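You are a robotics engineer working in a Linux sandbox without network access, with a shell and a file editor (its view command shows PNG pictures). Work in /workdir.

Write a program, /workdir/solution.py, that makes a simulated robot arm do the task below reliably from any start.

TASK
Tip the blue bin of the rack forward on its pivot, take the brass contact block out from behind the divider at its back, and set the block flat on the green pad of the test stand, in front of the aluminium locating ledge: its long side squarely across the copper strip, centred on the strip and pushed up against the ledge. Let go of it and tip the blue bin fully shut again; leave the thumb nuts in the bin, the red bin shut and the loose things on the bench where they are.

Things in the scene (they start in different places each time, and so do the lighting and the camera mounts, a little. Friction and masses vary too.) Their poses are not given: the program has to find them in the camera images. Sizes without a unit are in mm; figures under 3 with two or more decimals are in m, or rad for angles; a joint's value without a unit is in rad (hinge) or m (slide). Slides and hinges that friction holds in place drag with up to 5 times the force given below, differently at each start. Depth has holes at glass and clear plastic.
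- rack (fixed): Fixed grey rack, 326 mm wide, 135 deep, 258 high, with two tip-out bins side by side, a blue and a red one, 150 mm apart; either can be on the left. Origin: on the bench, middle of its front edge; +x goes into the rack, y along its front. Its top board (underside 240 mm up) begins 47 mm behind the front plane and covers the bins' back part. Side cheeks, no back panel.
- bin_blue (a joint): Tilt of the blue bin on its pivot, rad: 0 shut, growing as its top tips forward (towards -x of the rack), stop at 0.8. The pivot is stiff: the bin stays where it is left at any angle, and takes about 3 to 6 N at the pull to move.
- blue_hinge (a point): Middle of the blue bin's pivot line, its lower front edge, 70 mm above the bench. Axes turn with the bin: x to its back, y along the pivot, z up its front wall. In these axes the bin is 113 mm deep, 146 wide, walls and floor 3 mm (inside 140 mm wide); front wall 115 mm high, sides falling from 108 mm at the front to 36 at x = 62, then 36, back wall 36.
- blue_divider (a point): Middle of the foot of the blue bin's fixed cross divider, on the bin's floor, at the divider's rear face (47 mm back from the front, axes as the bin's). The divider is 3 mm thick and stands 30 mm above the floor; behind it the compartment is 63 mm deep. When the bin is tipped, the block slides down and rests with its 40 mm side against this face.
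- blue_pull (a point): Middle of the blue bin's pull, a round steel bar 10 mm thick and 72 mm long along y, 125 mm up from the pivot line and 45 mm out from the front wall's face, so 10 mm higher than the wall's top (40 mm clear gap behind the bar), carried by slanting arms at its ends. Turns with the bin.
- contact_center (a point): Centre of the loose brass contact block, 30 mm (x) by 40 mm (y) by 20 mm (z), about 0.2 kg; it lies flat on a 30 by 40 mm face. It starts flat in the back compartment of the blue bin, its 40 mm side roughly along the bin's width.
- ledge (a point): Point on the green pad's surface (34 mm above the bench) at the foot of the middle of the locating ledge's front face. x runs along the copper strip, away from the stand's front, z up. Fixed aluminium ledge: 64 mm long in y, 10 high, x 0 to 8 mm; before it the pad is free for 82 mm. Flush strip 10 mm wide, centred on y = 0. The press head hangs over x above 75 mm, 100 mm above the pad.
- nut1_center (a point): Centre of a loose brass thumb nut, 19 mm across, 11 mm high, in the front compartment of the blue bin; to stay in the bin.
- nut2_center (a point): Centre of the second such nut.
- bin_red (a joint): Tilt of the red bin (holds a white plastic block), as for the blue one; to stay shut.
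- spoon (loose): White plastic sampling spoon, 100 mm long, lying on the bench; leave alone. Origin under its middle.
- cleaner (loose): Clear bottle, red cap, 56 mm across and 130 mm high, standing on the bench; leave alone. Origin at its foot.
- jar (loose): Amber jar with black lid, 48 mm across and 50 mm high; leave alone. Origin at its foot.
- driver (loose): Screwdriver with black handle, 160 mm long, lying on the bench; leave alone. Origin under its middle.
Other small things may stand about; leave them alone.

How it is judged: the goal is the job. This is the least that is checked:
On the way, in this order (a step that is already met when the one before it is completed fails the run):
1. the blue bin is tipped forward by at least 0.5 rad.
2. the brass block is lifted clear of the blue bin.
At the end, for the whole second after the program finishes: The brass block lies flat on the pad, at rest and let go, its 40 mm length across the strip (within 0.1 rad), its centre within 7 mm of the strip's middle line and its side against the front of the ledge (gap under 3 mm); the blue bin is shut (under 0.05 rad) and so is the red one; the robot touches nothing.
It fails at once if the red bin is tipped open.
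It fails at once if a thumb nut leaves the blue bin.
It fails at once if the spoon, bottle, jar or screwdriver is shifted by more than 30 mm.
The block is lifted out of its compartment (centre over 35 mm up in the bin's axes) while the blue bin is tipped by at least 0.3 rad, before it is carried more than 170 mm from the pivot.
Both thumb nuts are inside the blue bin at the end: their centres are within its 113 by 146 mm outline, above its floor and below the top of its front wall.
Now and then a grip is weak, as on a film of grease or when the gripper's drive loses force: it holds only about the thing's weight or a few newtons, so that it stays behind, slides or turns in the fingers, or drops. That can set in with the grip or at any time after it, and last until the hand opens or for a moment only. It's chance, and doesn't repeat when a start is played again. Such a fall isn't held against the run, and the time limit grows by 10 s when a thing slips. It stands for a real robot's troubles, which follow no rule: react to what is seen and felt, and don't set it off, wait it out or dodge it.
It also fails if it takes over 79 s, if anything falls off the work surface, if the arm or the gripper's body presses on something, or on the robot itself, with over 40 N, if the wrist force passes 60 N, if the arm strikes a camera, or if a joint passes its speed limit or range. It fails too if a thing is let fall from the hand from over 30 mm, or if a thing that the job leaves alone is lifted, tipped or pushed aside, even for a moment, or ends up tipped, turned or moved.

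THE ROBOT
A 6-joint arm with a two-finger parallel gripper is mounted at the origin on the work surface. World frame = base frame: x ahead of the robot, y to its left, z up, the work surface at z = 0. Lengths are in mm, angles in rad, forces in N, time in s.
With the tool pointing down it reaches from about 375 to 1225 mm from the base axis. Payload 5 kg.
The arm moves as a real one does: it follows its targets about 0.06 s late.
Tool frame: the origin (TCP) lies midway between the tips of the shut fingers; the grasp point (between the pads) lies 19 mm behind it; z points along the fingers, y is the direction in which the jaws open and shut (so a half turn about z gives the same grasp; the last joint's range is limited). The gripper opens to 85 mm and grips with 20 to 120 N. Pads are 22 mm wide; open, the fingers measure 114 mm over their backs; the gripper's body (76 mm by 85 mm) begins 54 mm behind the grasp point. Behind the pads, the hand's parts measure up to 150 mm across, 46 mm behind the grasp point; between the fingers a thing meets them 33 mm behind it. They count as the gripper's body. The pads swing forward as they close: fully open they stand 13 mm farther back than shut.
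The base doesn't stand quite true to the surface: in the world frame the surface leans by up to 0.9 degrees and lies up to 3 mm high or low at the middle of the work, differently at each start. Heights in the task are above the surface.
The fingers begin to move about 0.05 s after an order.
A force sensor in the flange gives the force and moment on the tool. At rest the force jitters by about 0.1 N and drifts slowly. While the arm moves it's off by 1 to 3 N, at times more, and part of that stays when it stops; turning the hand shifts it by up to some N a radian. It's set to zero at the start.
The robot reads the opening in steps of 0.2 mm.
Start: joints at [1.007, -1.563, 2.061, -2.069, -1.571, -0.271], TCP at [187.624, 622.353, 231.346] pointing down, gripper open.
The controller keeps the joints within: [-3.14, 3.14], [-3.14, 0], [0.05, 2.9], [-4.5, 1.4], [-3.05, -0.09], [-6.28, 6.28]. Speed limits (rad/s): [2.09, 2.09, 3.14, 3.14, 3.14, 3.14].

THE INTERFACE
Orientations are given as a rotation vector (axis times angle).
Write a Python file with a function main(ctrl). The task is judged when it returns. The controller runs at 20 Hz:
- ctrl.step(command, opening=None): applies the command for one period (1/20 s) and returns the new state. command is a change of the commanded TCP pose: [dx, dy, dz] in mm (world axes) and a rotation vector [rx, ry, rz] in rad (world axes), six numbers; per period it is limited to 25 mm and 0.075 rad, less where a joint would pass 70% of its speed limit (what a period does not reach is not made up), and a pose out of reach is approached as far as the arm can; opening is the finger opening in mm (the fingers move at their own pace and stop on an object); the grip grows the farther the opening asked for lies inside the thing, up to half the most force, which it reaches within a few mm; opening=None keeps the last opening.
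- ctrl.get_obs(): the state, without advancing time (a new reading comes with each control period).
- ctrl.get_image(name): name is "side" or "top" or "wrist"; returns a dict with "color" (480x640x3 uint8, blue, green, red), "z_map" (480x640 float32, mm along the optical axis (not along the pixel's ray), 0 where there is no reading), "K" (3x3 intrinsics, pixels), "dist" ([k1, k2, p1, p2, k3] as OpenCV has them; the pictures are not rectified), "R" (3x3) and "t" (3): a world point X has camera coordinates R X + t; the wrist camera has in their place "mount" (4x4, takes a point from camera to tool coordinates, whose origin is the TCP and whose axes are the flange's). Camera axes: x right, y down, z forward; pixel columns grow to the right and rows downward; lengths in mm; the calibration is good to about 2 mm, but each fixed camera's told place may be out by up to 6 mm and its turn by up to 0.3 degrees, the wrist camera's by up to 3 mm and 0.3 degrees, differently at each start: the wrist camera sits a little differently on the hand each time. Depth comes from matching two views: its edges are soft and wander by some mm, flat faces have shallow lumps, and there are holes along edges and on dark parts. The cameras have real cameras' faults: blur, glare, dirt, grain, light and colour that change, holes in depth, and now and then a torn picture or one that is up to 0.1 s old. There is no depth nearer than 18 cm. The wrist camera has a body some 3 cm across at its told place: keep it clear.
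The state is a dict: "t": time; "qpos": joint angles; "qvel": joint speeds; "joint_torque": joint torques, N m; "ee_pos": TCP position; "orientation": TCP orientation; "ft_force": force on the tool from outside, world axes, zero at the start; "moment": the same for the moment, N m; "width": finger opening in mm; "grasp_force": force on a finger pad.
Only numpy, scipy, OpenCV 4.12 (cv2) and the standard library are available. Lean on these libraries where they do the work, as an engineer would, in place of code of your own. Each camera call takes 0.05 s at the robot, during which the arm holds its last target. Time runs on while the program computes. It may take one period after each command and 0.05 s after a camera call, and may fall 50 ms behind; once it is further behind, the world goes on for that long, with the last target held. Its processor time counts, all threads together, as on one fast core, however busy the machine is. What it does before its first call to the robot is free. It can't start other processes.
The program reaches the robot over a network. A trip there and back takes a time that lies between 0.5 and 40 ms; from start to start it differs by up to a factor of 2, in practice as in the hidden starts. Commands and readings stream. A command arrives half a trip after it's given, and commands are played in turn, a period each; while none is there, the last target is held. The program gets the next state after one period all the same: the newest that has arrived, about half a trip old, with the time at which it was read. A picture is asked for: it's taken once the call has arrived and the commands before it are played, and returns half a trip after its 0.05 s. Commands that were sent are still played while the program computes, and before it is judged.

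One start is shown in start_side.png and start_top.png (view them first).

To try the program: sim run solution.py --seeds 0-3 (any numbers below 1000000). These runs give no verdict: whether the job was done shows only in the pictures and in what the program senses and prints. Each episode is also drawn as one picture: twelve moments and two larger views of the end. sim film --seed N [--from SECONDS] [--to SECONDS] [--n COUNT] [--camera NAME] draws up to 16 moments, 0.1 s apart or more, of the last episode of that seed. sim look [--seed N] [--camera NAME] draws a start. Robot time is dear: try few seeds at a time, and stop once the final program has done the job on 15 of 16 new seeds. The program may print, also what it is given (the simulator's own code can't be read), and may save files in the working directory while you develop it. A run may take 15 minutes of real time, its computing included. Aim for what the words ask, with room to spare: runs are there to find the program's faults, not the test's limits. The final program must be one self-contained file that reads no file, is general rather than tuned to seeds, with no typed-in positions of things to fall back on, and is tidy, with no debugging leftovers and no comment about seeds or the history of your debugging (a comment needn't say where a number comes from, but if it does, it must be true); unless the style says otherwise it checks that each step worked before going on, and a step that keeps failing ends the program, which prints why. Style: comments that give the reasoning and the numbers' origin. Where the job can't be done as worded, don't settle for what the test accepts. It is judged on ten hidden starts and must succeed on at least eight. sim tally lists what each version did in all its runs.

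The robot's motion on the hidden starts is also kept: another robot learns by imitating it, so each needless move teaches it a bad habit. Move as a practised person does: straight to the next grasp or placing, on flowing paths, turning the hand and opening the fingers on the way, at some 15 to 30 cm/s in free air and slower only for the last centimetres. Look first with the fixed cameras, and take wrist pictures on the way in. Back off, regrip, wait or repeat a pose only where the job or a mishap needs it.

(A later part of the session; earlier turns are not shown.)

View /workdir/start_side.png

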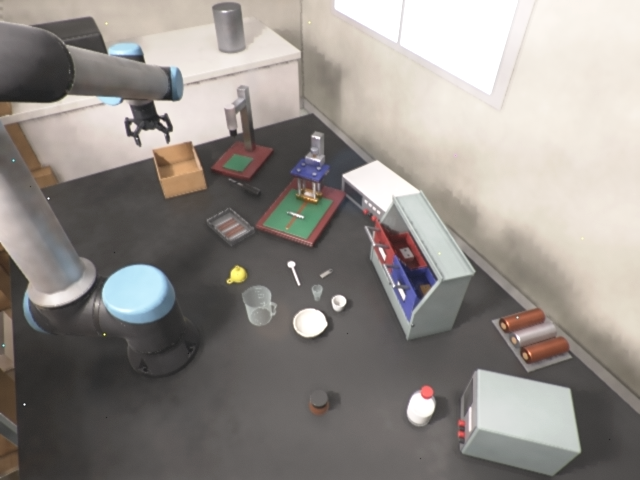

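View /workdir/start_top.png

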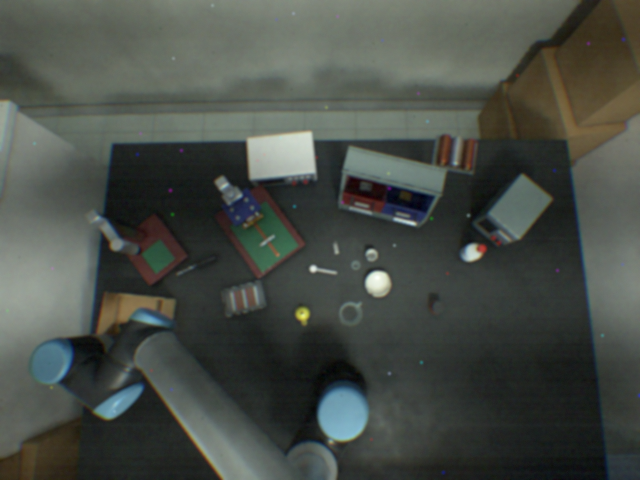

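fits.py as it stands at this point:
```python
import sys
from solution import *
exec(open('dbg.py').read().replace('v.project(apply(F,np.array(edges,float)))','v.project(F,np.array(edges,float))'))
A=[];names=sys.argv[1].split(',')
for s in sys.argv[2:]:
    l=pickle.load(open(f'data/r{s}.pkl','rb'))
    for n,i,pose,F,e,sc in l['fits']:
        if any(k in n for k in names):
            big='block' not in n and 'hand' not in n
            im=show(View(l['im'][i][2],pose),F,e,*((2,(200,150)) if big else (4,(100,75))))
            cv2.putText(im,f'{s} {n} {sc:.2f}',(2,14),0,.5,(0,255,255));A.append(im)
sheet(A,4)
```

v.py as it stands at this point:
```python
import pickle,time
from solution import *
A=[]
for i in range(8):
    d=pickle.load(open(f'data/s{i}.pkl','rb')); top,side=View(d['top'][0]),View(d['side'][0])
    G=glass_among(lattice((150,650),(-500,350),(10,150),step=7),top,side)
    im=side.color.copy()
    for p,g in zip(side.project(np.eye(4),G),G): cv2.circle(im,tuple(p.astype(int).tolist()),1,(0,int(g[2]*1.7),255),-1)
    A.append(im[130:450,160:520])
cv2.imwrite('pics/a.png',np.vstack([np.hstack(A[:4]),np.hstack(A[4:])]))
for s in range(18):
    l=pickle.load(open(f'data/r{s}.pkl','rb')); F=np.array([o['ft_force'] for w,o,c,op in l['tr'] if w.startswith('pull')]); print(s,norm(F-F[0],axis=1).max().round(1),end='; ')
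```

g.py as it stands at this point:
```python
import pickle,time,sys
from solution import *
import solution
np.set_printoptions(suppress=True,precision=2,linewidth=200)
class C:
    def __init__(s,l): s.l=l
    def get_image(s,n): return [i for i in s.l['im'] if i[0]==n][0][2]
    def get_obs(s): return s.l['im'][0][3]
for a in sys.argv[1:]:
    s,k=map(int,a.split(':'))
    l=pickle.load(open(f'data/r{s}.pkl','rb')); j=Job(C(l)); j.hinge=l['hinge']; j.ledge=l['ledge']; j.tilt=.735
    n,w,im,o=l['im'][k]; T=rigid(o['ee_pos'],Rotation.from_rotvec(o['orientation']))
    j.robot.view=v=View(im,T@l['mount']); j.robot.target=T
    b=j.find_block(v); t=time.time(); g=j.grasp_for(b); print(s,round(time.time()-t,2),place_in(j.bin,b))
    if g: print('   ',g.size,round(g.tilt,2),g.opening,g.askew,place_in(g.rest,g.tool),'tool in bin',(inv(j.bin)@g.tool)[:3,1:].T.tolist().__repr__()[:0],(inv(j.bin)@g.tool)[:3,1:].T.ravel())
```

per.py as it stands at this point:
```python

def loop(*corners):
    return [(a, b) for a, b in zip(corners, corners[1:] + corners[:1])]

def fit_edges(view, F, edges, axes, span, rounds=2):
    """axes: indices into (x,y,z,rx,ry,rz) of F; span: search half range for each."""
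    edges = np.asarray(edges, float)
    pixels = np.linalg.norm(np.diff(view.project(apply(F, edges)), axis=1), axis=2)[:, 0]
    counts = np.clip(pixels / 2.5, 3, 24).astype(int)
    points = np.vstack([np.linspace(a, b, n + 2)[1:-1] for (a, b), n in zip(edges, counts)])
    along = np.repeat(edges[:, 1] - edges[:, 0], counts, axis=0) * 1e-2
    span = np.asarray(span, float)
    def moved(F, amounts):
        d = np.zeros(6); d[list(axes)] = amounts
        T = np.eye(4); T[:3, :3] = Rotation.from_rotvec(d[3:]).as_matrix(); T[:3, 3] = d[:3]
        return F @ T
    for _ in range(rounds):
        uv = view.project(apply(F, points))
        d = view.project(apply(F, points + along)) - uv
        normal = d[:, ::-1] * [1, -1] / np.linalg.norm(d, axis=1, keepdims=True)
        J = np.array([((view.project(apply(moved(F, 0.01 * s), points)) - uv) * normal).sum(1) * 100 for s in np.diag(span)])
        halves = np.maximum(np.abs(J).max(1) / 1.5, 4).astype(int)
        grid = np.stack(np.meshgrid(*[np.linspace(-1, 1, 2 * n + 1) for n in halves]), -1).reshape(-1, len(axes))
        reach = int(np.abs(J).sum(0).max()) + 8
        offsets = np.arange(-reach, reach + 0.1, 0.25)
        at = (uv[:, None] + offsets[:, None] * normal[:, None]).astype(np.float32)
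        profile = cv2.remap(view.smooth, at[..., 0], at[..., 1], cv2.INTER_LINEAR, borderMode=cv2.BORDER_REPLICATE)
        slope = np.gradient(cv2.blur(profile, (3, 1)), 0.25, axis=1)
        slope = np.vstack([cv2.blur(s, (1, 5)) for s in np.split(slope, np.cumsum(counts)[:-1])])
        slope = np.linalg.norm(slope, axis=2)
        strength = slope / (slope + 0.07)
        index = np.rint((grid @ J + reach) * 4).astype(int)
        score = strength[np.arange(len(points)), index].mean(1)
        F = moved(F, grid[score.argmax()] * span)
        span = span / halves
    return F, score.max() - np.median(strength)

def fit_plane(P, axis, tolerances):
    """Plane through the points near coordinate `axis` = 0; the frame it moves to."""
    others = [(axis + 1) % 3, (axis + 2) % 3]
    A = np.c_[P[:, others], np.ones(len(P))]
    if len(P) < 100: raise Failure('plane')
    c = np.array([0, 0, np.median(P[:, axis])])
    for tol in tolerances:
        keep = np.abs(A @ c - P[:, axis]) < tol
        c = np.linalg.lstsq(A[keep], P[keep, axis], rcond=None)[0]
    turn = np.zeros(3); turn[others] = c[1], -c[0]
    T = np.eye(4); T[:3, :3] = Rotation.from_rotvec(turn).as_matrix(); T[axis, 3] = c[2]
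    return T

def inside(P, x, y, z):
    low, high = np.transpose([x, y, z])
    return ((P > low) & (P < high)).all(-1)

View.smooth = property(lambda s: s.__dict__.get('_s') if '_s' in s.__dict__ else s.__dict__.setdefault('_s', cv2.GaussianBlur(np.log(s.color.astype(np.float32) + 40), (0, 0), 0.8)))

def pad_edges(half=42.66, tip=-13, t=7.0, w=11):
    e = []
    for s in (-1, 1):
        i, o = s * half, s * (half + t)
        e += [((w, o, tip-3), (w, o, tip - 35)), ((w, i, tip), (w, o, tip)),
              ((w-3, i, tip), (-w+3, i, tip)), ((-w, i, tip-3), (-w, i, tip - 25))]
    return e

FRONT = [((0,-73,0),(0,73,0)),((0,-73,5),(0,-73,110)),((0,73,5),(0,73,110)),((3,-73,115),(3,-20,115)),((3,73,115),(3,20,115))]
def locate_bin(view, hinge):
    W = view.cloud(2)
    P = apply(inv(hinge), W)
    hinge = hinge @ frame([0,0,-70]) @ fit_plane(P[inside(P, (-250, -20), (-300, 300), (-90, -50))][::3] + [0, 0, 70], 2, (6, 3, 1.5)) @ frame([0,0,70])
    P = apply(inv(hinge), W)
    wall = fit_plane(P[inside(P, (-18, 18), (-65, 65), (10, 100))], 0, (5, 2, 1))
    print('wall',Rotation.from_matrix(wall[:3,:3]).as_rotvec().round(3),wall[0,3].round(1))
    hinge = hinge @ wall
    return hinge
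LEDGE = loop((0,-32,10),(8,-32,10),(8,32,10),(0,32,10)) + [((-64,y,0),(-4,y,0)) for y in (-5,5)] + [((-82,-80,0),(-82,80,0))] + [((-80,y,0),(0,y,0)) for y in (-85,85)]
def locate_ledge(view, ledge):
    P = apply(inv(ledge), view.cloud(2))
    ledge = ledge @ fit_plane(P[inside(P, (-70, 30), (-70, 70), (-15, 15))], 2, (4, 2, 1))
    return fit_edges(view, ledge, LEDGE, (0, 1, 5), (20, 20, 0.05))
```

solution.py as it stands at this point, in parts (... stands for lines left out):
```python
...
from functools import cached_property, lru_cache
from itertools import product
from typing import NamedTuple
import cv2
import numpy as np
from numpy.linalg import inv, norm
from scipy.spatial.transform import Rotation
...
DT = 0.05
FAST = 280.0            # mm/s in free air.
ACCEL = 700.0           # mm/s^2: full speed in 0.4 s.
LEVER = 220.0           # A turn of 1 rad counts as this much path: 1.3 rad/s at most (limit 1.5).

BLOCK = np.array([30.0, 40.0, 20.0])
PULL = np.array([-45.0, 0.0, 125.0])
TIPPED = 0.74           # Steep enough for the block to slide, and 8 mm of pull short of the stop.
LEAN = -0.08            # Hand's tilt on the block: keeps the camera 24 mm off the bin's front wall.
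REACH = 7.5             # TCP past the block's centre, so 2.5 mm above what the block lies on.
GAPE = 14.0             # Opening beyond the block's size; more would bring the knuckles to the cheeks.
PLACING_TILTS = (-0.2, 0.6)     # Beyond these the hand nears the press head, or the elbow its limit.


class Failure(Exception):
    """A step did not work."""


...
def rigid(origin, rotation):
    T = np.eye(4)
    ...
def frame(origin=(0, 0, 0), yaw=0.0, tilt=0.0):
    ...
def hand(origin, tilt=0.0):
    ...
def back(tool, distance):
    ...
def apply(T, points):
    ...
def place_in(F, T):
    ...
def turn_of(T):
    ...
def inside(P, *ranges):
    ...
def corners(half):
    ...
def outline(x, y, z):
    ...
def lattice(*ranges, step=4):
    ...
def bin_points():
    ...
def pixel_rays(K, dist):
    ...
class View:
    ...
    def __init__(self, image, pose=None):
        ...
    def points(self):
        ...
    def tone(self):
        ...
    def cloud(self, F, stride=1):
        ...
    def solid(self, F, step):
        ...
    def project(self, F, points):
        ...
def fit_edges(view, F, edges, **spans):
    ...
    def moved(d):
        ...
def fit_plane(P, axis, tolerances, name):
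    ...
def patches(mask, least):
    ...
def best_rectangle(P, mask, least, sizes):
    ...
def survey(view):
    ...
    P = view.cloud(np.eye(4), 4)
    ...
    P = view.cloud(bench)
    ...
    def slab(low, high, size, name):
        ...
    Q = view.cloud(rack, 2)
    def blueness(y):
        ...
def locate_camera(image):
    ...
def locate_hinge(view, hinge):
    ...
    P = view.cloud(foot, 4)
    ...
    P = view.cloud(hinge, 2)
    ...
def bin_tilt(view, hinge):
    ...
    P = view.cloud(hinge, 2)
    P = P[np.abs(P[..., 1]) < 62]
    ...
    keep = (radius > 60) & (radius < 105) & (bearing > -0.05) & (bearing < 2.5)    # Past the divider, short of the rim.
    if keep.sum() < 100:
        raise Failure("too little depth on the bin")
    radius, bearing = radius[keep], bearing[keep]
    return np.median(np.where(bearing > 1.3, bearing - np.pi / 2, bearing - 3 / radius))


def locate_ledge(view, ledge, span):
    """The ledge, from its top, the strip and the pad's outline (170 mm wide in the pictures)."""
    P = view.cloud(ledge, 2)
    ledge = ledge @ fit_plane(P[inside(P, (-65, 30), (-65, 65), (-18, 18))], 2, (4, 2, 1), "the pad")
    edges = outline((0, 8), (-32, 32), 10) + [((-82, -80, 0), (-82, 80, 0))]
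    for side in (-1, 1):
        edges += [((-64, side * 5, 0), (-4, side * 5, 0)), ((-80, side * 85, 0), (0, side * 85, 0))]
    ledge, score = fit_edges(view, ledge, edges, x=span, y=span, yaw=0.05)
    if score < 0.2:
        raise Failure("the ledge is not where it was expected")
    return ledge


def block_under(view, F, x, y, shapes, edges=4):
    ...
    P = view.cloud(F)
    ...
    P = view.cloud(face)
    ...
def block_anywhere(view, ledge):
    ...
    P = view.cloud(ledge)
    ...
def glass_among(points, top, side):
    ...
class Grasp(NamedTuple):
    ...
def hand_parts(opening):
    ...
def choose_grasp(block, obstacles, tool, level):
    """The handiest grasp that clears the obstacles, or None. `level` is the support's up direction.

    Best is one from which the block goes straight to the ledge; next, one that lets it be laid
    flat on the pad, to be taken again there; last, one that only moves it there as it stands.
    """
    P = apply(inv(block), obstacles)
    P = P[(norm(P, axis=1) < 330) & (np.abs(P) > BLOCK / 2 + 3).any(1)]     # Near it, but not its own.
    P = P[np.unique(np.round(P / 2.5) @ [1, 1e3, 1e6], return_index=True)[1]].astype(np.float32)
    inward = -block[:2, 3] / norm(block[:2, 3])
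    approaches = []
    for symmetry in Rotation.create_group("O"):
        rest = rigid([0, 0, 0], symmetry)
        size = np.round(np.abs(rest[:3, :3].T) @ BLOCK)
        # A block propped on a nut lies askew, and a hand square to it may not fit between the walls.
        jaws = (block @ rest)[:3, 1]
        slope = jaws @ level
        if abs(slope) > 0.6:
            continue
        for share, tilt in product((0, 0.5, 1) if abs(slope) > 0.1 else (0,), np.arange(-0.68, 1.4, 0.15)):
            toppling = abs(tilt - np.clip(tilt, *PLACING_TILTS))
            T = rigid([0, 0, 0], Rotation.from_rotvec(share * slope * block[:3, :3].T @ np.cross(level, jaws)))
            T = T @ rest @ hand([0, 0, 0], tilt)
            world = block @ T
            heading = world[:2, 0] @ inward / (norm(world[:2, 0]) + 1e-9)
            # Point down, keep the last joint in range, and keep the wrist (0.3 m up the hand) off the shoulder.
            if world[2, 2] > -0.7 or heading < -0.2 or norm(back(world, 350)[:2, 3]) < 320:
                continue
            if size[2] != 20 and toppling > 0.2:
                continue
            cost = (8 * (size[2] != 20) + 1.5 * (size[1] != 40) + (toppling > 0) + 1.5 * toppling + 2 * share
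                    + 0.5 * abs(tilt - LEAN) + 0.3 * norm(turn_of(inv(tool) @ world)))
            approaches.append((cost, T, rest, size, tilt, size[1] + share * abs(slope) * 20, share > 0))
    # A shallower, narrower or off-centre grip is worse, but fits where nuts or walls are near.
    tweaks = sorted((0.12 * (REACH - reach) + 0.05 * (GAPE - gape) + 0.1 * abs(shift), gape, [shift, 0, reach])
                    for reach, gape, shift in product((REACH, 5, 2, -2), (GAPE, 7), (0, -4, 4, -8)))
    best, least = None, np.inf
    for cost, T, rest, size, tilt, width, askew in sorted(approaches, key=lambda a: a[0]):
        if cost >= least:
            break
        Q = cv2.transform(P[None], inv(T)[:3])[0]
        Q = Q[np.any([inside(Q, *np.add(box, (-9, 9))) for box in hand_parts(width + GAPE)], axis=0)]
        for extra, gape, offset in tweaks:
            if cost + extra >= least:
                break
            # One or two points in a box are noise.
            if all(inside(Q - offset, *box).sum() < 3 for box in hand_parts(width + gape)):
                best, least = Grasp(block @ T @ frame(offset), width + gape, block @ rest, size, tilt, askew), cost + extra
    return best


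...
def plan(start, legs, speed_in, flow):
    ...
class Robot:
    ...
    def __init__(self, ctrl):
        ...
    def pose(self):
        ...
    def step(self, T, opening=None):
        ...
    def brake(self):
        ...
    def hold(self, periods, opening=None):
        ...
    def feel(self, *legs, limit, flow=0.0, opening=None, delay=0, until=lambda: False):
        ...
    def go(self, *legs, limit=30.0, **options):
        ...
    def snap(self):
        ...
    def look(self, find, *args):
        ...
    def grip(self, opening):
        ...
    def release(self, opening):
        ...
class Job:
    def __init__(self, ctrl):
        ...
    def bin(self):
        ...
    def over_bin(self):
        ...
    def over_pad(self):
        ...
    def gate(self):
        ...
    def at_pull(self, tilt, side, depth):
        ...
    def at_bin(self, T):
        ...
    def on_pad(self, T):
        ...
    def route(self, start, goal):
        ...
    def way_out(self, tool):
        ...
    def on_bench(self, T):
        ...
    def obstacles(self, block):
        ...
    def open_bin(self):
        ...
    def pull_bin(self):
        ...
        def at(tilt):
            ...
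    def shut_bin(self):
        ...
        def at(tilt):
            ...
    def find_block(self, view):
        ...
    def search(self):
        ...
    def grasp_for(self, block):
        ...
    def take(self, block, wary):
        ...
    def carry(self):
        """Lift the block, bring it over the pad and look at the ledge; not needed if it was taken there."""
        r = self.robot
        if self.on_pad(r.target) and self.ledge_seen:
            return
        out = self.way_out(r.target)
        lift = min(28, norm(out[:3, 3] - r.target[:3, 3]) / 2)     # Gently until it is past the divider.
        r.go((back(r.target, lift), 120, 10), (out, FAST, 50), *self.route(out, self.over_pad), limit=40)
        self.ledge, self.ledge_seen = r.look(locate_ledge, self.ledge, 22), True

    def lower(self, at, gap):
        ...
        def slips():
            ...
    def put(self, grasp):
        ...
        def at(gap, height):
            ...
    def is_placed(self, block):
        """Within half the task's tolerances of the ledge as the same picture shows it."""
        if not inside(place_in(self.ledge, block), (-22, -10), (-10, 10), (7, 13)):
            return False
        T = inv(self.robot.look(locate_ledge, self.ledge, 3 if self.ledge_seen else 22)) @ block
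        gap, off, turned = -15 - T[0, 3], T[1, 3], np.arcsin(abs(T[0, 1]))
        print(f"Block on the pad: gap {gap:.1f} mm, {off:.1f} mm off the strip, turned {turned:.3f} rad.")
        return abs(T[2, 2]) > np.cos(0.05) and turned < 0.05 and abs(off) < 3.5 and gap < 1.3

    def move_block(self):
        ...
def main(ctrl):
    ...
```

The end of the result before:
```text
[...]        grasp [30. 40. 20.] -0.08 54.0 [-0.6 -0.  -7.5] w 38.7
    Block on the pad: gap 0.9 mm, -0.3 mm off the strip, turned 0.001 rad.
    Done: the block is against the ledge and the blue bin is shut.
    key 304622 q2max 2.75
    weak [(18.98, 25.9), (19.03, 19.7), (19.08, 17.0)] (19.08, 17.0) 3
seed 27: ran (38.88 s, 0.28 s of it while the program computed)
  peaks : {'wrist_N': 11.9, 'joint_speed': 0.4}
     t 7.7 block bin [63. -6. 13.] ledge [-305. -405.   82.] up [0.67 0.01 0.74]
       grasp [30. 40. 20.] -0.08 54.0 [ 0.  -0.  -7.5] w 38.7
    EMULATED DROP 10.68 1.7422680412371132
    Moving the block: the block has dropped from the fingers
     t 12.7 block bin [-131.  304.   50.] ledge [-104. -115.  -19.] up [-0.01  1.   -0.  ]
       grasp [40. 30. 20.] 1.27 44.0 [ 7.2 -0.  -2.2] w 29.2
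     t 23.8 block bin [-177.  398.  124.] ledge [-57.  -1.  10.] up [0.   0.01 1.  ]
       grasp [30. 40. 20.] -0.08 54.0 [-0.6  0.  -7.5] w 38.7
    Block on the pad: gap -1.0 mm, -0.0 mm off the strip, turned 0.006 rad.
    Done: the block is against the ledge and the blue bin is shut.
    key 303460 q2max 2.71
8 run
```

```bash
cd /workdir; python3 fits.py ledge 23 24 20 21 22 25 26 27
```

View /workdir/pics/a.png

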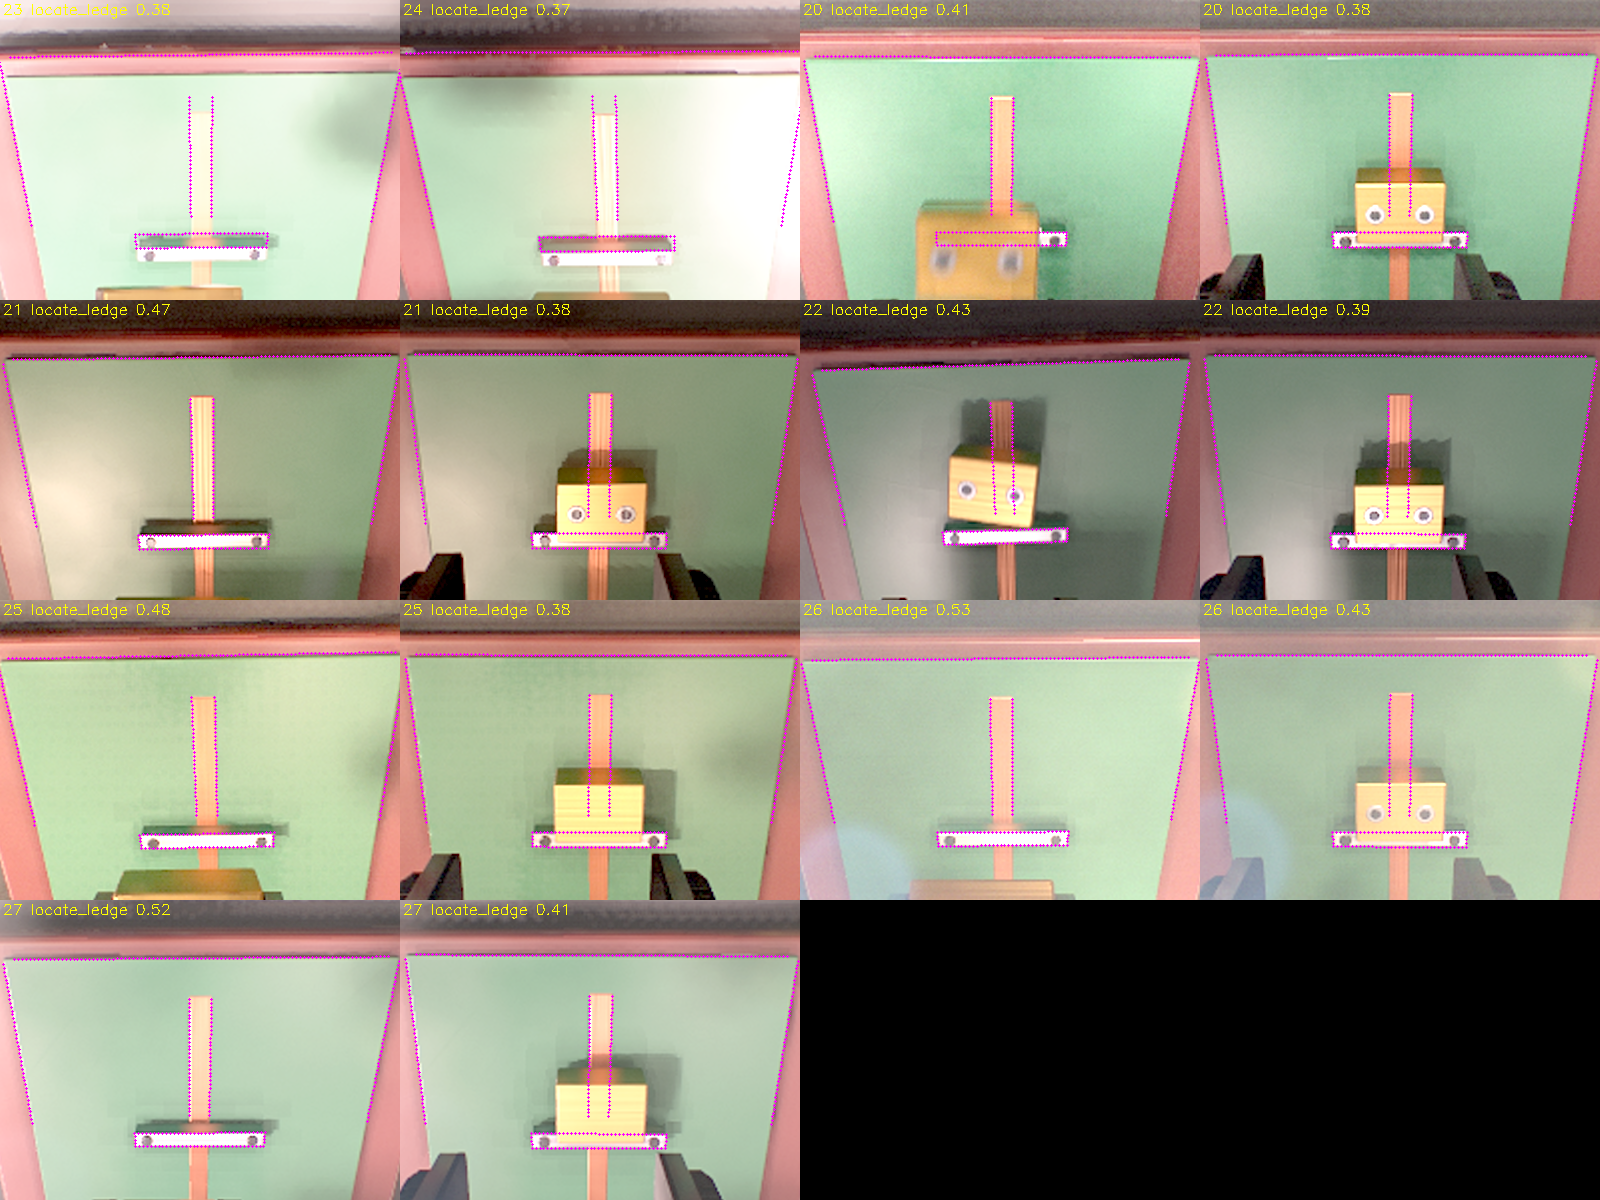

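```bash
cd /workdir; cat > v.py <<'E'
import pickle,glob
from solution import *
out=[]
for s in list(range(18))+list(range(20,28)):
    l=pickle.load(open(f'data/r{s}.pkl','rb'))
    for n,i,pose,F,e,sc in l['fits']:
        if 'ledge' in n:
            P=View(l['im'][i][2],pose).cloud(F,2); Q=P[inside(P,(-125,-50),(-70,70),(-8,3))]
            out.append((s,round(float(np.percentile(Q[:,0],2)),1)))
print(out)
E
python3 v.py
```

```text
[(0, -89.6), (0, -89.5), (1, -89.3), (1, -89.5), (2, -89.3), (2, -89.8), (3, -89.8), (3, -89.8), (4, -89.0), (4, -89.0), (5, -89.6), (5, -88.9), (6, -89.6), (6, -89.0), (7, -89.9), (7, -89.7), (8, -88.9), (8, -88.8), (9, -89.6), (9, -90.4), (9, -90.1), (10, -89.6), (10, -89.7), (11, -88.8), (11, -88.8), (12, -89.1), (12, -89.0), (13, -88.5), (13, -88.9), (14, -89.7), (14, -89.3), (15, -89.9), (15, -89.4), (16, -88.5), (16, -88.0), (17, -89.6), (17, -89.4), (20, -88.6), (20, -89.5), (21, -89.8), (21, -89.1), (22, -89.9), (22, -89.0), (23, -81.5), (24, -80.5), (25, -88.7), (25, -88.3), (26, -89.3), (26, -89.8), (27, -89.6), (27, -89.3)]
```

```bash
cd /workdir; python3 - <<'E'
s=open('solution.py').read()
def rep(a,b):
    global s
    assert s.count(a)==1,(s.count(a),a)
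    s=s.replace(a,b)
rep('''def locate_ledge(view, ledge, span):''','''def locate_ledge(view, ledge):''')
rep('''    edges = outline((0, 8), (-32, 32), 10)''','''    # Under glare the plate's rim passes for the pad's, so depth settles x first: there the rim
    # measures 89.3 mm before the ledge.
    P = view.cloud(ledge, 2)
    front = P[inside(P, (-125, -50), (-70, 70), (-8, 3)), 0]
    if len(front) < 100:
        raise Failure("too little depth on the stand's front")
    ledge = ledge @ frame([np.percentile(front, 2) + 89.3, 0, 0])
    edges = outline((0, 8), (-32, 32), 10)''')
rep("x=span, y=span, yaw=0.05","x=3, y=25, yaw=0.06")
rep("r.look(locate_ledge, self.ledge, 22), True","r.look(locate_ledge, self.ledge), True")
rep('''(-22, -10), (-10, 10), (7, 13)):
            return False
        T = inv(self.robot.look(locate_ledge, self.ledge, 3 if self.ledge_seen else 22)) @ block
''','''(-30, 0), (-15, 15), (0, 20)):
            return False
        self.ledge, self.ledge_seen = self.robot.look(locate_ledge, self.ledge), True
        T = inv(self.ledge) @ block
''')
rep("return abs(T[2, 2]) > np.cos(0.05) and turned < 0.05 and abs(off) < 3.5 and gap < 1.3",
    "flat = abs(T[2, 2]) > np.cos(0.05) and abs(T[2, 3] - 10) < 2.5\n        return flat and turned < 0.05 and abs(off) < 3.5 and -3 < gap < 1.3")
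rep("y=28, z=6","y=28, z=3")
rep('''            # Point down, keep the last joint in range, and keep the wrist (0.3 m up the hand) off the shoulder.
            if world[2, 2] > -0.7 or heading < -0.2 or norm(back(world, 350)[:2, 3]) < 320:
                continue
''','''            # By the joints' readings the wrist's centre is 289 mm up the hand and the forearm's end 120 mm
            # from that; leaning towards the robot swings the forearm down.
            wrist = back(world, 289)[:3, 3]
            forearm = wrist[2] + 120 * np.sin(np.arctan2(world[:2, 2] @ inward, -world[2, 2]))
            # Point down, keep the last joint in range, the wrist off the shoulder and the forearm over the bench's things.
            if world[2, 2] > -0.7 or heading < -0.2 or norm(wrist[:2]) < 340 or forearm < 230:
                continue
''')
rep("(-0.2, 0.6)","(-0.2, 0.55)")
open('solution.py','w').write(s)
E
cat > v.py <<'E'
import pickle,glob
from solution import *
np.set_printoptions(suppress=True,precision=1,linewidth=200)
for s in list(range(18))+list(range(20,28)):
    l=pickle.load(open(f'data/r{s}.pkl','rb')); rack,side,le=survey(View([i for i in l['im'] if i[0]=='top'][0][2])); o=[]
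    for n,i,pose,F,e,sc in l['fits']:
        v=View(l['im'][i][2],pose)
        if 'ledge' in n: o.append(f'L{place_in(F,locate_ledge(v,le))}')
        if 'hinge' in n: h0=rack@frame([0,side,70]); h=locate_hinge(v,h0); o.append(f'H{place_in(F,h)} coarse{place_in(h0,h)} {place_in(le,l["ledge"])}')
    print(s,*o)
E
python3 v.py; python3 g.py 23:4 5:4 26:4 27:4 2>&1 | tail -12
```

```bash
cd /workdir; sed -n '/^class Robot/,$p' solution.py
```

```text
0 H[0.  0.  0.2] coarse[-6.4 -3.   1.5] [-4.5  1.4  0.9] L[-0.   0.3  0. ] L[-0.1 -0.1  0. ]
1 H[-0.  -0.   0.2] coarse[  5.2 -12.6   4.6] [ -1.9 -10.3   1.5] L[-0.  -0.2 -0. ] L[-0.   0.3  0. ]
2 H[0. 0. 0.] coarse[ -5.3  -3.6 -10.2] [ -5.2   3.8 -11.1] L[ 0.1 -0.3 -0. ] L[ 0.   0.2 -0. ]
3 H[ 0.  -1.   0.2] coarse[-1.8  2.9 -3.6] [ 3.2  2.1 -2.3] L[ 0.1  0.  -0. ] L[-0.2 -0.3 -0. ]
4 H[-0. -0.  0.] coarse[ 0.7 -0.   4.4] [ 2.9 -1.6  3.8] L[0.1 0.3 0. ] L[ 0.1 -0.1 -0. ]
5 H[ 0.  0. -0.] coarse[-1.4  2.9  7.4] [1.2 0.6 6.9] L[0.2 0.  0. ] L[ 0.2  0.1 -0. ]
6 H[0. 0. 0.] coarse[-1.5  2.9 -1.8] [ 5.2 -2.7 -0.8] L[-0.1 -0.  -0. ] L[-0.  -0.2 -0. ]
7 H[0. 0. 0.] coarse[-0.4  1.3  1.4] [ 3.6 -0.7  1.6] L[-0.2  0.   0. ] L[-0.1  0.  -0. ]
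8 H[-0.  0.  0.] coarse[-4.3  3.1  3.4] [-1.3  2.4  3.2] L[0.1 0.2 0. ] L[ 0.1  0.2 -0. ]
9 H[ 0.  -0.  -0.2] coarse[-9.2 -4.1 -2.2] [-5.8  4.5 -2.6] L[ 0.1 -0.2  0. ] L[-0.  0. -0.] L[-0.2 -0.1  0. ]
10 H[0. 0. 0.] coarse[-1.3 -1.5  1.6] [ 2.6  0.3 -0.9] L[ 0.1 -0.   0. ] L[-0.1 -0.2  0. ]
11 H[ 0.  -0.   0.2] coarse[6. 4. 0.] [ 6.1 -2.7 -0.9] L[ 0. -0.  0.] L[-0.1  0.1  0. ]
12 H[-0.  -0.   0.2] coarse[-2.7 -5.7  8.4] [-4.9 -1.3  6.2] L[-0.1 -0.   0. ] L[-0.1 -0.   0. ]
13 H[-0.  -0.   0.2] coarse[-8.7 -3.4  5.5] [-8.4  2.3  4.9] L[-0.1  0.   0. ] L[0.  0.2 0. ]
14 H[ 0. -0.  0.] coarse[-2.4 -5.4  1. ] [-3.9 -5.8  0.5] L[ 0.  -0.1 -0. ] L[ 0.1 -0.3  0. ]
15 H[0.  0.  0.4] coarse[ 1.5 -2.8  8. ] [-1.5 -1.   6.1] L[-0. -0.  0.] L[0.1 0.1 0. ]
16 H[ 0.   0.  -0.2] coarse[-1.4  5.5  4.7] [2.9 1.6 5.7] L[ 0.1  0.  -0. ] L[0.7 0.3 0. ]
17 H[0. 0. 0.] coarse[ 4.2 -3.5  7. ] [  3.  -11.    5.5] L[-0.6  0.2  0. ] L[ 0.  0. -0.]
20 H[ 0.  -0.4  0.2] coarse[-2.7  3.2 -1.7] [ 1.3  1.4 -0.9] L[0.3 0.  0. ] L[-0.2  0.2 -0. ]
21 H[0.  0.  0.2] coarse[-3.9 -3.7 -4.6] [-6.5 -2.4 -6.3] L[-0.1 -0.2  0. ] L[-0. -0. -0.]
22 H[0.  0.  0.2] coarse[  4.5   1.5 -10.2] [  6.9  -0.  -11.7] L[ 0. -0.  0.] L[ 0.  0. -0.]
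23 H[0.  0.  0.2] coarse[-1.8  5.6 -0.2] [-4.9  3.1 -0.6] L[ 8.2 -0.1  0. ]
24 H[ 0.  0. -0.] coarse[ 1.8 -7.9  4.2] [ -8.7 -10.7   2.7] L[8.  0.1 0. ]
25 H[0. 0. 0.] coarse[ 2.8 -0.3  7.5] [ 0.3 -5.5  7. ] L[ 0.  -0.1 -0. ] L[-0. -0. -0.]
26 H[ 0. -0.  0.] coarse[7.1 1.5 3.4] [ 3.9 -3.1  2. ] L[ 0.   0.1 -0. ] L[-0.1 -0.   0. ]
27 H[0.  0.  0.6] coarse[-3.7  2.8 -4.8] [-0.6  4.8 -3.3] L[ 0.  -0.3  0. ] L[-0.1 -0.  -0. ]
    [30. 40. 20.] -0.08 54.0 False [ 0.  -0.  -7.5] tool in bin  [ 0.    1.    0.   -0.08 -0.   -1.   61.79  1.18  5.31]
Traceback (most recent call last):
  File "/workdir/g.py", line 11, in <module>
    l=pickle.load(open(f'data/r{s}.pkl','rb')); j=Job(C(l)); j.hinge=l['hinge']; j.ledge=l['ledge']; j.tilt=.735
                                                  ~~~^^^^^^
  File "/workdir/solution.py", line 611, in __init__
    self.fixed_views = top, _ = View(ctrl.get_image("top")), View(ctrl.get_image("side"))
                                                                  ~~~~~~~~~~~~~~^^^^^^^^
  File "/workdir/g.py", line 7, in get_image
    def get_image(s,n): return [i for i in s.l['im'] if i[0]==n][0][2]
                               ~~~~~~~~~~~~~~~~~~~~~~~~~~~~~~~~~^^^
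IndexError: list index out of range
```

```text
class Robot:
    """The arm, with an eye on the wrist force and on the grip at every period."""

    def __init__(self, ctrl):
        self.ctrl = ctrl
        self.obs = ctrl.get_obs()
        self.target = self.pose
        self.command = np.zeros(6)
        self.mount = locate_camera(ctrl.get_image("wrist"))
        self.view = None
        self.held_width = None
        self.slipped = False
        self.last_held = self.target[:3, 3]

    @property
    def pose(self):
        return rigid(self.obs["ee_pos"], Rotation.from_rotvec(self.obs["orientation"]))

    def step(self, T, opening=None):
        self.command = np.r_[T[:3, 3] - self.target[:3, 3], turn_of(T @ inv(self.target))]
        self.obs = self.ctrl.step(self.command, opening)
        self.target = T
        if self.held_width is None:
            return
        # A sound grip reads some 60 N and a steady width; a slide of 5 mm changes that by two steps.
        self.slipped |= self.obs["grasp_force"] < 40 or abs(self.obs["width"] - self.held_width) > 0.25
        if self.obs["grasp_force"] > 10:
            self.last_held = self.obs["ee_pos"]
        if self.obs["width"] < 15:
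            self.held_width = None
            self.brake()
            raise Failure("the block has dropped from the fingers")

    def brake(self):
        for share in (0.7, 0.6, 0.4):
            T = rigid([0, 0, 0], Rotation.from_rotvec(share * self.command[3:])) @ self.target
            T[:3, 3] = self.target[:3, 3] + share * self.command[:3]
            self.step(T)

    def hold(self, periods, opening=None):
        for _ in range(periods):
            self.step(self.target, opening)

    def feel(self, *legs, limit, flow=0.0, opening=None, delay=0, until=lambda: False):
        """Follow the legs until the force changes by `limit`; True if it did.

        The force is taken from its value at the start, since turning the hand shifts the reading.
        The fingers go to `opening` after `delay` periods. `until` may end the move early.
        """
        self.view = None
        zero = np.array(self.obs["ft_force"])
        speed = norm(self.command * [1, 1, 1, LEVER, LEVER, LEVER]) / DT
        for i, T in enumerate(plan(self.target, legs, speed, flow)):
            self.step(T, opening if i >= delay else None)
            if norm(self.obs["ft_force"] - zero) > limit:
                self.step(self.pose)    # The target runs ahead of the arm: take that lead back.
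                self.command = np.zeros(6)
                return True
            if until():
                self.brake()
                break
        return False

    def go(self, *legs, limit=30.0, **options):
        if self.feel(*legs, limit=limit, **options):
            raise Failure("the hand met something on its way")

    def snap(self):
        """Take a wrist picture. It stays in self.view until the hand moves."""
        if self.view is None:
            self.hold(3)    # The arm is 0.06 s late and a picture up to 0.1 s old.
        image = self.ctrl.get_image("wrist")
        self.obs = self.ctrl.get_obs()
        self.view = View(image, self.pose @ self.mount)

    def look(self, find, *args):
        """find(view, *args) on a picture from where the hand stands; on up to three, as one may be torn."""
        for attempt in range(3):
            if attempt or self.view is None:
                self.snap()
            try:
                return find(self.view, *args)
            except Failure:
                if attempt == 2:
                    raise

    def grip(self, opening):
        """Close on a thing 20 to 40 mm wide; a grip that is felt to be weak is made anew."""
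        for _ in range(2):
            self.hold(4, 8)
            for _ in range(4):
                self.hold(1)
                if self.obs["grasp_force"] > 45 and self.obs["width"] > 15:
                    self.held_width, self.slipped = self.obs["width"], False
                    return
            self.release(opening)
        raise Failure("no firm grip on the block")

    def release(self, opening):
        self.held_width = None
        self.hold(4, opening)


# --------------------------------------------------------------------- job

class Job:
    def __init__(self, ctrl):
        self.fixed_views = top, _ = View(ctrl.get_image("top")), View(ctrl.get_image("side"))
        rack, self.side, self.ledge = survey(top)
        self.hinge = rack @ frame([0, self.side, 70])
        # Tall things on the bench, for grasps after a drop. Kept in the hinge's frame, they are
        # corrected along with it. The bins are left out, since one of them is about to move.
        P = top.solid(self.hinge, 25)
        bins = inside(P, (-75, 125), (-self.side - 145, -self.side + 145), (-70, 160))
        self.scenery = P[inside(P, (-450, 300), (-500, 700), (-10, 300)) & ~bins]
        self.robot = Robot(ctrl)
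        self.tilt = 0.0
        self.hinge_seen = self.ledge_seen = False

    # Places.

    @property
    def bin(self):
        return self.hinge @ frame(tilt=self.tilt)

    @property
    def over_bin(self):
        """Where the hand looks into the open bin; from here the camera just sees past the front wall."""
        return self.bin @ hand([62, 0, 122], LEAN)

    @property
    def over_pad(self):
        """Where the hand looks at the ledge; tilted so that a held block does not hide it."""
        return self.ledge @ hand([-32, -8, 112], 0.25)

    @property
    def gate(self):
        """The way into and out of the open bin: over its own pull and in front of the red one's."""
        return self.hinge @ hand([-115, 50, 160], 0.55)

    def at_pull(self, tilt, side, depth):
        """The shut fingers against the pull, behind it (side 1) or in front (-1), their tips `depth` past it.

        16 mm is half a pad plus half the bar. The hand tips less than the bin, or the elbow would
        fold to its limit; the pads' friction makes up for the slant (see the callers).
        """
        return self.hinge @ hand(apply(frame(tilt=tilt), PULL), 0.15 + 0.4 * tilt) @ frame([-16 * side, 0, depth])

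    def at_bin(self, T):
        """Whether T is in the open bin or in the space over its mouth."""
        return self.tilt > 0.3 and inside(place_in(self.bin, T), (-5, 200), (-80, 80), (-5, 230))

    def on_pad(self, T):
        return inside(place_in(self.ledge, T), (-100, 75), (-115, 115), (-10, 175))

    def route(self, start, goal):
        """Legs in free air, through the gate if they lead into or out of the bin."""
        if self.at_bin(start) != self.at_bin(goal):
            return [(self.gate, FAST, 120), (goal, FAST, 40)]
        return [(goal, FAST, 40)]

    def way_out(self, tool):
        """Back along the hand's axis, which is known to be clear, to a height to travel at."""
        if self.at_bin(tool):
            rise = 125 - place_in(self.bin, tool)[2]
        elif self.on_pad(tool):
            rise = 45 - place_in(self.ledge, tool)[2]
        else:
            rise = 140 - place_in(self.hinge, tool)[2]
        return back(tool, max(rise, 2))

    def on_bench(self, T):
        return not (self.at_bin(T) or self.on_pad(T))

    def obstacles(self, block):
        red = self.hinge @ frame([0, -2 * self.side, 0])
        clouds = [self.robot.view.solid(np.eye(4), 5), apply(self.hinge, self.scenery),
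                  apply(self.bin, bin_points()), apply(red, bin_points())]
        if self.on_bench(block):
            around = block[:3, 3] + lattice((-140, 140), (-140, 140), (0, 140), step=7)
            clouds.append(glass_among(around, *self.fixed_views))
        return np.vstack(clouds)

    # The bin.

    def open_bin(self):
        r = self.robot
        for _ in range(3):
            try:
                if not self.hinge_seen:
                    r.go((self.hinge @ hand([-45, 0, 168], 0.35), FAST), opening=0, limit=45)
                    self.hinge, self.hinge_seen = r.look(locate_hinge, self.hinge), True
                self.pull_bin()
                return
            except Failure as failure:
                print("Opening the bin:", failure)
                if self.hinge_seen:
                    r.go((back(r.target, 45), 120), opening=0, limit=45)
                    self.tilt = max(r.look(bin_tilt, self.hinge), 0.0)
        raise Failure("the blue bin will not open")

    def pull_bin(self):
        r = self.robot

        def at(tilt):
            # Going deeper as the bin tips, the fingers drag the bar downwards, the way it must go.
            return self.at_pull(tilt, 1, 12 + 11 * tilt)

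        start = min(self.tilt, 0.6) - 0.04     # 5 mm short of the bar.
        r.go((self.at_pull(start, 1, -12), 160, 10), (at(start), 100), limit=12)
        arc = np.linspace(start + 0.05, TIPPED, 9)
        r.go(*[(at(tilt), 130 if i else 60, 20) for i, tilt in enumerate(arc)], limit=48)
        self.tilt = TIPPED
        # Out of the pull and over the front wall; the fingers open once they are past the pull's arms.
        r.go((self.at_pull(TIPPED - 0.03, 1, 12), 100, 5), (self.at_pull(TIPPED - 0.03, 1, -22), 160, 15),
             (self.bin @ hand([10, 0, 145], -0.18), 200, 25), (self.over_bin, 200),
             limit=48, opening=BLOCK[1] + GAPE, delay=9)
        self.tilt = r.look(bin_tilt, self.hinge)
        if self.tilt < 0.62:
            raise Failure(f"it is tipped by only {self.tilt:.2f} rad")

    def shut_bin(self):
        r = self.robot

        def at(tilt):
            # Drawing back as the bin rises, the fingers drag the bar upwards. The other way it jams.
            return self.at_pull(tilt, -1, 10 + 19 * tilt)

        for _ in range(3):
            start = self.tilt + 0.08    # Clear of the bar even if a falling block has knocked it to the stop.
            way_in = [(self.at_pull(start, -1, -25), FAST, 15), (at(start), 110)]
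            y = place_in(self.hinge, r.target)[1]
            if abs(y) > 120:    # Round the pull's end.
                way_in.insert(0, (self.hinge @ hand([-175, np.copysign(70, y), 100], 0.4), FAST, 80))
            r.go(*way_in, opening=0)
            arc = np.linspace(max(self.tilt - 0.02, 0.03), 0.02, 9)
            if not r.feel(*[(at(tilt), 130 if i else 60, 20) for i, tilt in enumerate(arc)], limit=48, flow=10):
                r.feel((at(-0.03), 10), limit=7)    # The last 3 mm, until the stop is felt.
            off = r.target @ frame([6, 0, -2])
            r.go((off, 100, 5), (back(off, 50), 200), limit=55)
            self.tilt = r.look(bin_tilt, self.hinge)
            if self.tilt < 0.03:
                return
            print(f"The bin is still open by {self.tilt:.2f} rad.")
        raise Failure("the blue bin will not shut")

    # The block.

    def find_block(self, view):
        """The block: first where it should lie, flat on the bin's floor or on the pad, then anywhere."""
        block = None
        if self.at_bin(self.robot.target):
            self.tilt = bin_tilt(view, self.hinge)
            # Three edges only: the divider hides the front one.
            _, block = block_under(view, self.bin @ frame([0, 0, 23]), (48, 109), (-68, 68), [tuple(BLOCK)], edges=3)
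        elif self.on_pad(self.robot.target):
            _, block = block_under(view, self.ledge @ frame([0, 0, 20]), (-90, 65), (-90, 90), [tuple(BLOCK)])
        if block is None:
            block = block_anywhere(view, self.ledge)
        if block is None:
            raise Failure("the block is not in sight")
        return block

    def search(self):
        """The block, from where the hand has just looked, or else from other spots, nearest to the loss first."""
        r = self.robot
        lost_at = np.clip(apply(inv(self.hinge), r.last_held)[1] + 50, 120, 280)
        spots = [self.over_pad] + [self.hinge @ hand([-140, y, 150], 0.1) for y in (-100, lost_at)]
        if self.tilt > 0.3:
            # More upright than over_bin, the camera sees the front compartment too.
            spots.append(self.bin @ hand([50, 0, 135], -0.33))
        spots.sort(key=lambda T: norm(T[:3, 3] - r.last_held))
        while True:
            if r.view is None:
                out = self.way_out(r.target)
                r.go((out, 150, 30), *self.route(out, spots.pop(0)), opening=BLOCK[1] + GAPE, delay=6, limit=45)
            try:
                return r.look(self.find_block)
            except Failure:
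                r.view = None
                if not spots:
                    raise Failure("the block is nowhere to be seen") from None

    def grasp_for(self, block):
        x, y, z = place_in(self.bin, block)
        square = np.abs(np.diag(inv(self.bin) @ block)).min() > np.cos(0.1)
        if square and abs(x - 62) < 3 and abs(y) < 15 and abs(z - 13) < 3:
            # Against the divider (x = 47 + 15) it is square to the bin, and the knuckles clear the cheeks.
            rest = self.bin @ frame([(x + 62) / 2, y, z])
            return Grasp(rest @ hand([0, 0, -REACH], LEAN), BLOCK[1] + GAPE, rest, BLOCK, LEAN)
        support = self.bin if self.at_bin(block) else self.hinge
        return choose_grasp(block, self.obstacles(block), self.robot.target, support[:3, 2])

    def take(self, block, wary):
        """Grip the block and return the grasp; `wary` after a mishap."""
        r = self.robot
        grasp = self.grasp_for(block)
        if grasp is None and self.tilt > 0.3 and not self.at_bin(block):
            print("The open bin is in the way: shutting it first.")
            self.shut_bin()
            block = self.search()
            grasp = self.grasp_for(block)
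        if grasp and norm(r.target[:3, 3] - block[:3, 3]) > 160:
            # Seen only from afar: look again from 100 mm, on the way in.
            out = self.way_out(grasp.tool)
            legs = self.route(r.target, out) if norm(out[:3, 3] - grasp.tool[:3, 3]) > 100 else []
            r.go(*legs, (back(grasp.tool, 100), 200), opening=grasp.opening, limit=45)
            grasp = self.grasp_for(r.look(self.find_block))
        if grasp is None:
            r.view = None
            raise Failure("there is no room for the hand around the block")
        # A hard knock at 50 mm/s stays under the wrist's 60 N. On the bench any part of the hand might knock.
        speed = 50 if wary else 110
        slow = 85 if self.on_bench(block) else 35
        r.go((back(grasp.tool, slow + 15), 200, 20), (back(grasp.tool, slow), 150), opening=grasp.opening, flow=speed)
        r.go((back(grasp.tool, 22), speed, 5), (grasp.tool, 0.6 * speed), limit=9)
        r.grip(grasp.opening)
        r.slipped |= grasp.askew
        return grasp

    def carry(self):
        """Lift the block, bring it over the pad and look at the ledge; not needed if it was taken there."""
        r = self.robot
        if self.on_pad(r.target) and self.ledge_seen:
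            return
        out = self.way_out(r.target)
        lift = min(28, norm(out[:3, 3] - r.target[:3, 3]) / 2)     # Gently until it is past the divider.
        r.go((back(r.target, lift), 120, 10), (out, FAST, 50), *self.route(out, self.over_pad), limit=40)
        self.ledge, self.ledge_seen = r.look(locate_ledge, self.ledge), True

    def lower(self, at, gap):
        """Bring the block down `gap` short of the ledge until the pad is felt; returns the gap and the height.

        After a slip it may hang up to 15 mm lower and stick out, so it then goes slowly from
        higher up and keeps farther from the ledge. A slip on the way down begins that at once.
        """
        r = self.robot
        wary = r.slipped

        def slips():
            return r.slipped and not wary

        gap, height, speed = (max(gap, 14), 24, 20) if wary else (gap, 14, 30)
        legs = [(at(gap, height + 10), 220, 10), (at(gap, height), 120)]
        x, y, z = place_in(self.ledge, r.target) - place_in(self.ledge, at(gap, 0))
        if z < height + 10:
            if np.hypot(x, y) < 20 and norm(turn_of(inv(r.target) @ at(gap, 0))) < 0.15:
                legs = [(at(gap, np.clip(z, 4, height)), 50)]       # Nearly there: no need to rise.
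            else:
                legs.insert(0, (self.way_out(r.target), 120, 15))   # Just taken elsewhere on the pad.
        r.go(*legs, flow=speed, until=slips)
        if not slips():
            r.feel((at(gap, 2), speed), limit=7, flow=10, until=slips)
        if slips():
            return self.lower(at, gap)
        # At 10 mm/s the arm's lag adds some 10 N to the limit. This also confirms an early touch.
        if not r.feel((at(gap, -6), 10), limit=4):
            raise Failure("the pad is not felt under the block")
        return gap, (r.target[:3, 3] - at(gap, 0)[:3, 3]) @ self.ledge[:3, 2]

    def put(self, grasp):
        """Set the block against the ledge or, if the grasp does not allow that, on the free part of the pad."""
        r = self.robot
        # Block and hand in the pad's axes. Where the hand can't tilt far enough, the block is set on
        # an edge, past its tipping point, and falls flat by a few mm.
        block = frame(tilt=np.clip(grasp.tilt, *PLACING_TILTS) - grasp.tilt)
        tool = block @ inv(grasp.rest) @ grasp.tool
        body, tips = apply(block, corners(grasp.size / 2)), apply(tool, [(11, 0, -1), (-11, 0, -1)])
        lowest = min(body[:, 2].min(), tips[:, 2].min())
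        direct = (grasp.size == BLOCK).all() and not grasp.askew and lowest > -10.1 and tips[:, 0].max() < 14.5

        def at(gap, height):
            return self.ledge @ frame([-15 - gap, 0, height - lowest]) @ tool

        gap, height = self.lower(at, 3.5 if direct else 35)
        if direct:
            # Slide it just clear of the pad, so that only the ledge is felt. The look afterwards is the check.
            r.go((at(gap - 0.3, height + 0.4), 12))
            r.hold(1)
            r.feel((at(-8, height + 0.4), 10), limit=4)
        r.release(grasp.opening)
        r.go((self.way_out(r.target), 150, 15), (self.ledge @ hand([-35, -15, 100], 0.1), FAST))
        r.snap()

    def is_placed(self, block):
        """Within half the task's tolerances of the ledge as the same picture shows it."""
        if not inside(place_in(self.ledge, block), (-30, 0), (-15, 15), (0, 20)):
            return False
        self.ledge, self.ledge_seen = self.robot.look(locate_ledge, self.ledge), True
        T = inv(self.ledge) @ block
        gap, off, turned = -15 - T[0, 3], T[1, 3], np.arcsin(abs(T[0, 1]))
        print(f"Block on the pad: gap {gap:.1f} mm, {off:.1f} mm off the strip, turned {turned:.3f} rad.")
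        flat = abs(T[2, 2]) > np.cos(0.05) and abs(T[2, 3] - 10) < 2.5
        return flat and turned < 0.05 and abs(off) < 3.5 and -3 < gap < 1.3

    def move_block(self):
        r = self.robot
        for attempt in range(7):
            try:
                if r.held_width is None:
                    block = self.search()
                    if self.is_placed(block):
                        return
                    grasp = self.take(block, wary=attempt > 0)
                self.carry()
                self.put(grasp)
            except Failure as failure:
                print("Moving the block:", failure)
                r.slipped = True
        raise Failure("the block could not be placed")


def main(ctrl):
    try:
        job = Job(ctrl)
        job.open_bin()
        job.move_block()
        if job.tilt > 0.03:
            job.shut_bin()
        print("Done: the block is against the ledge and the blue bin is shut.")
    except Failure as failure:
        print("Stopped:", failure)
```

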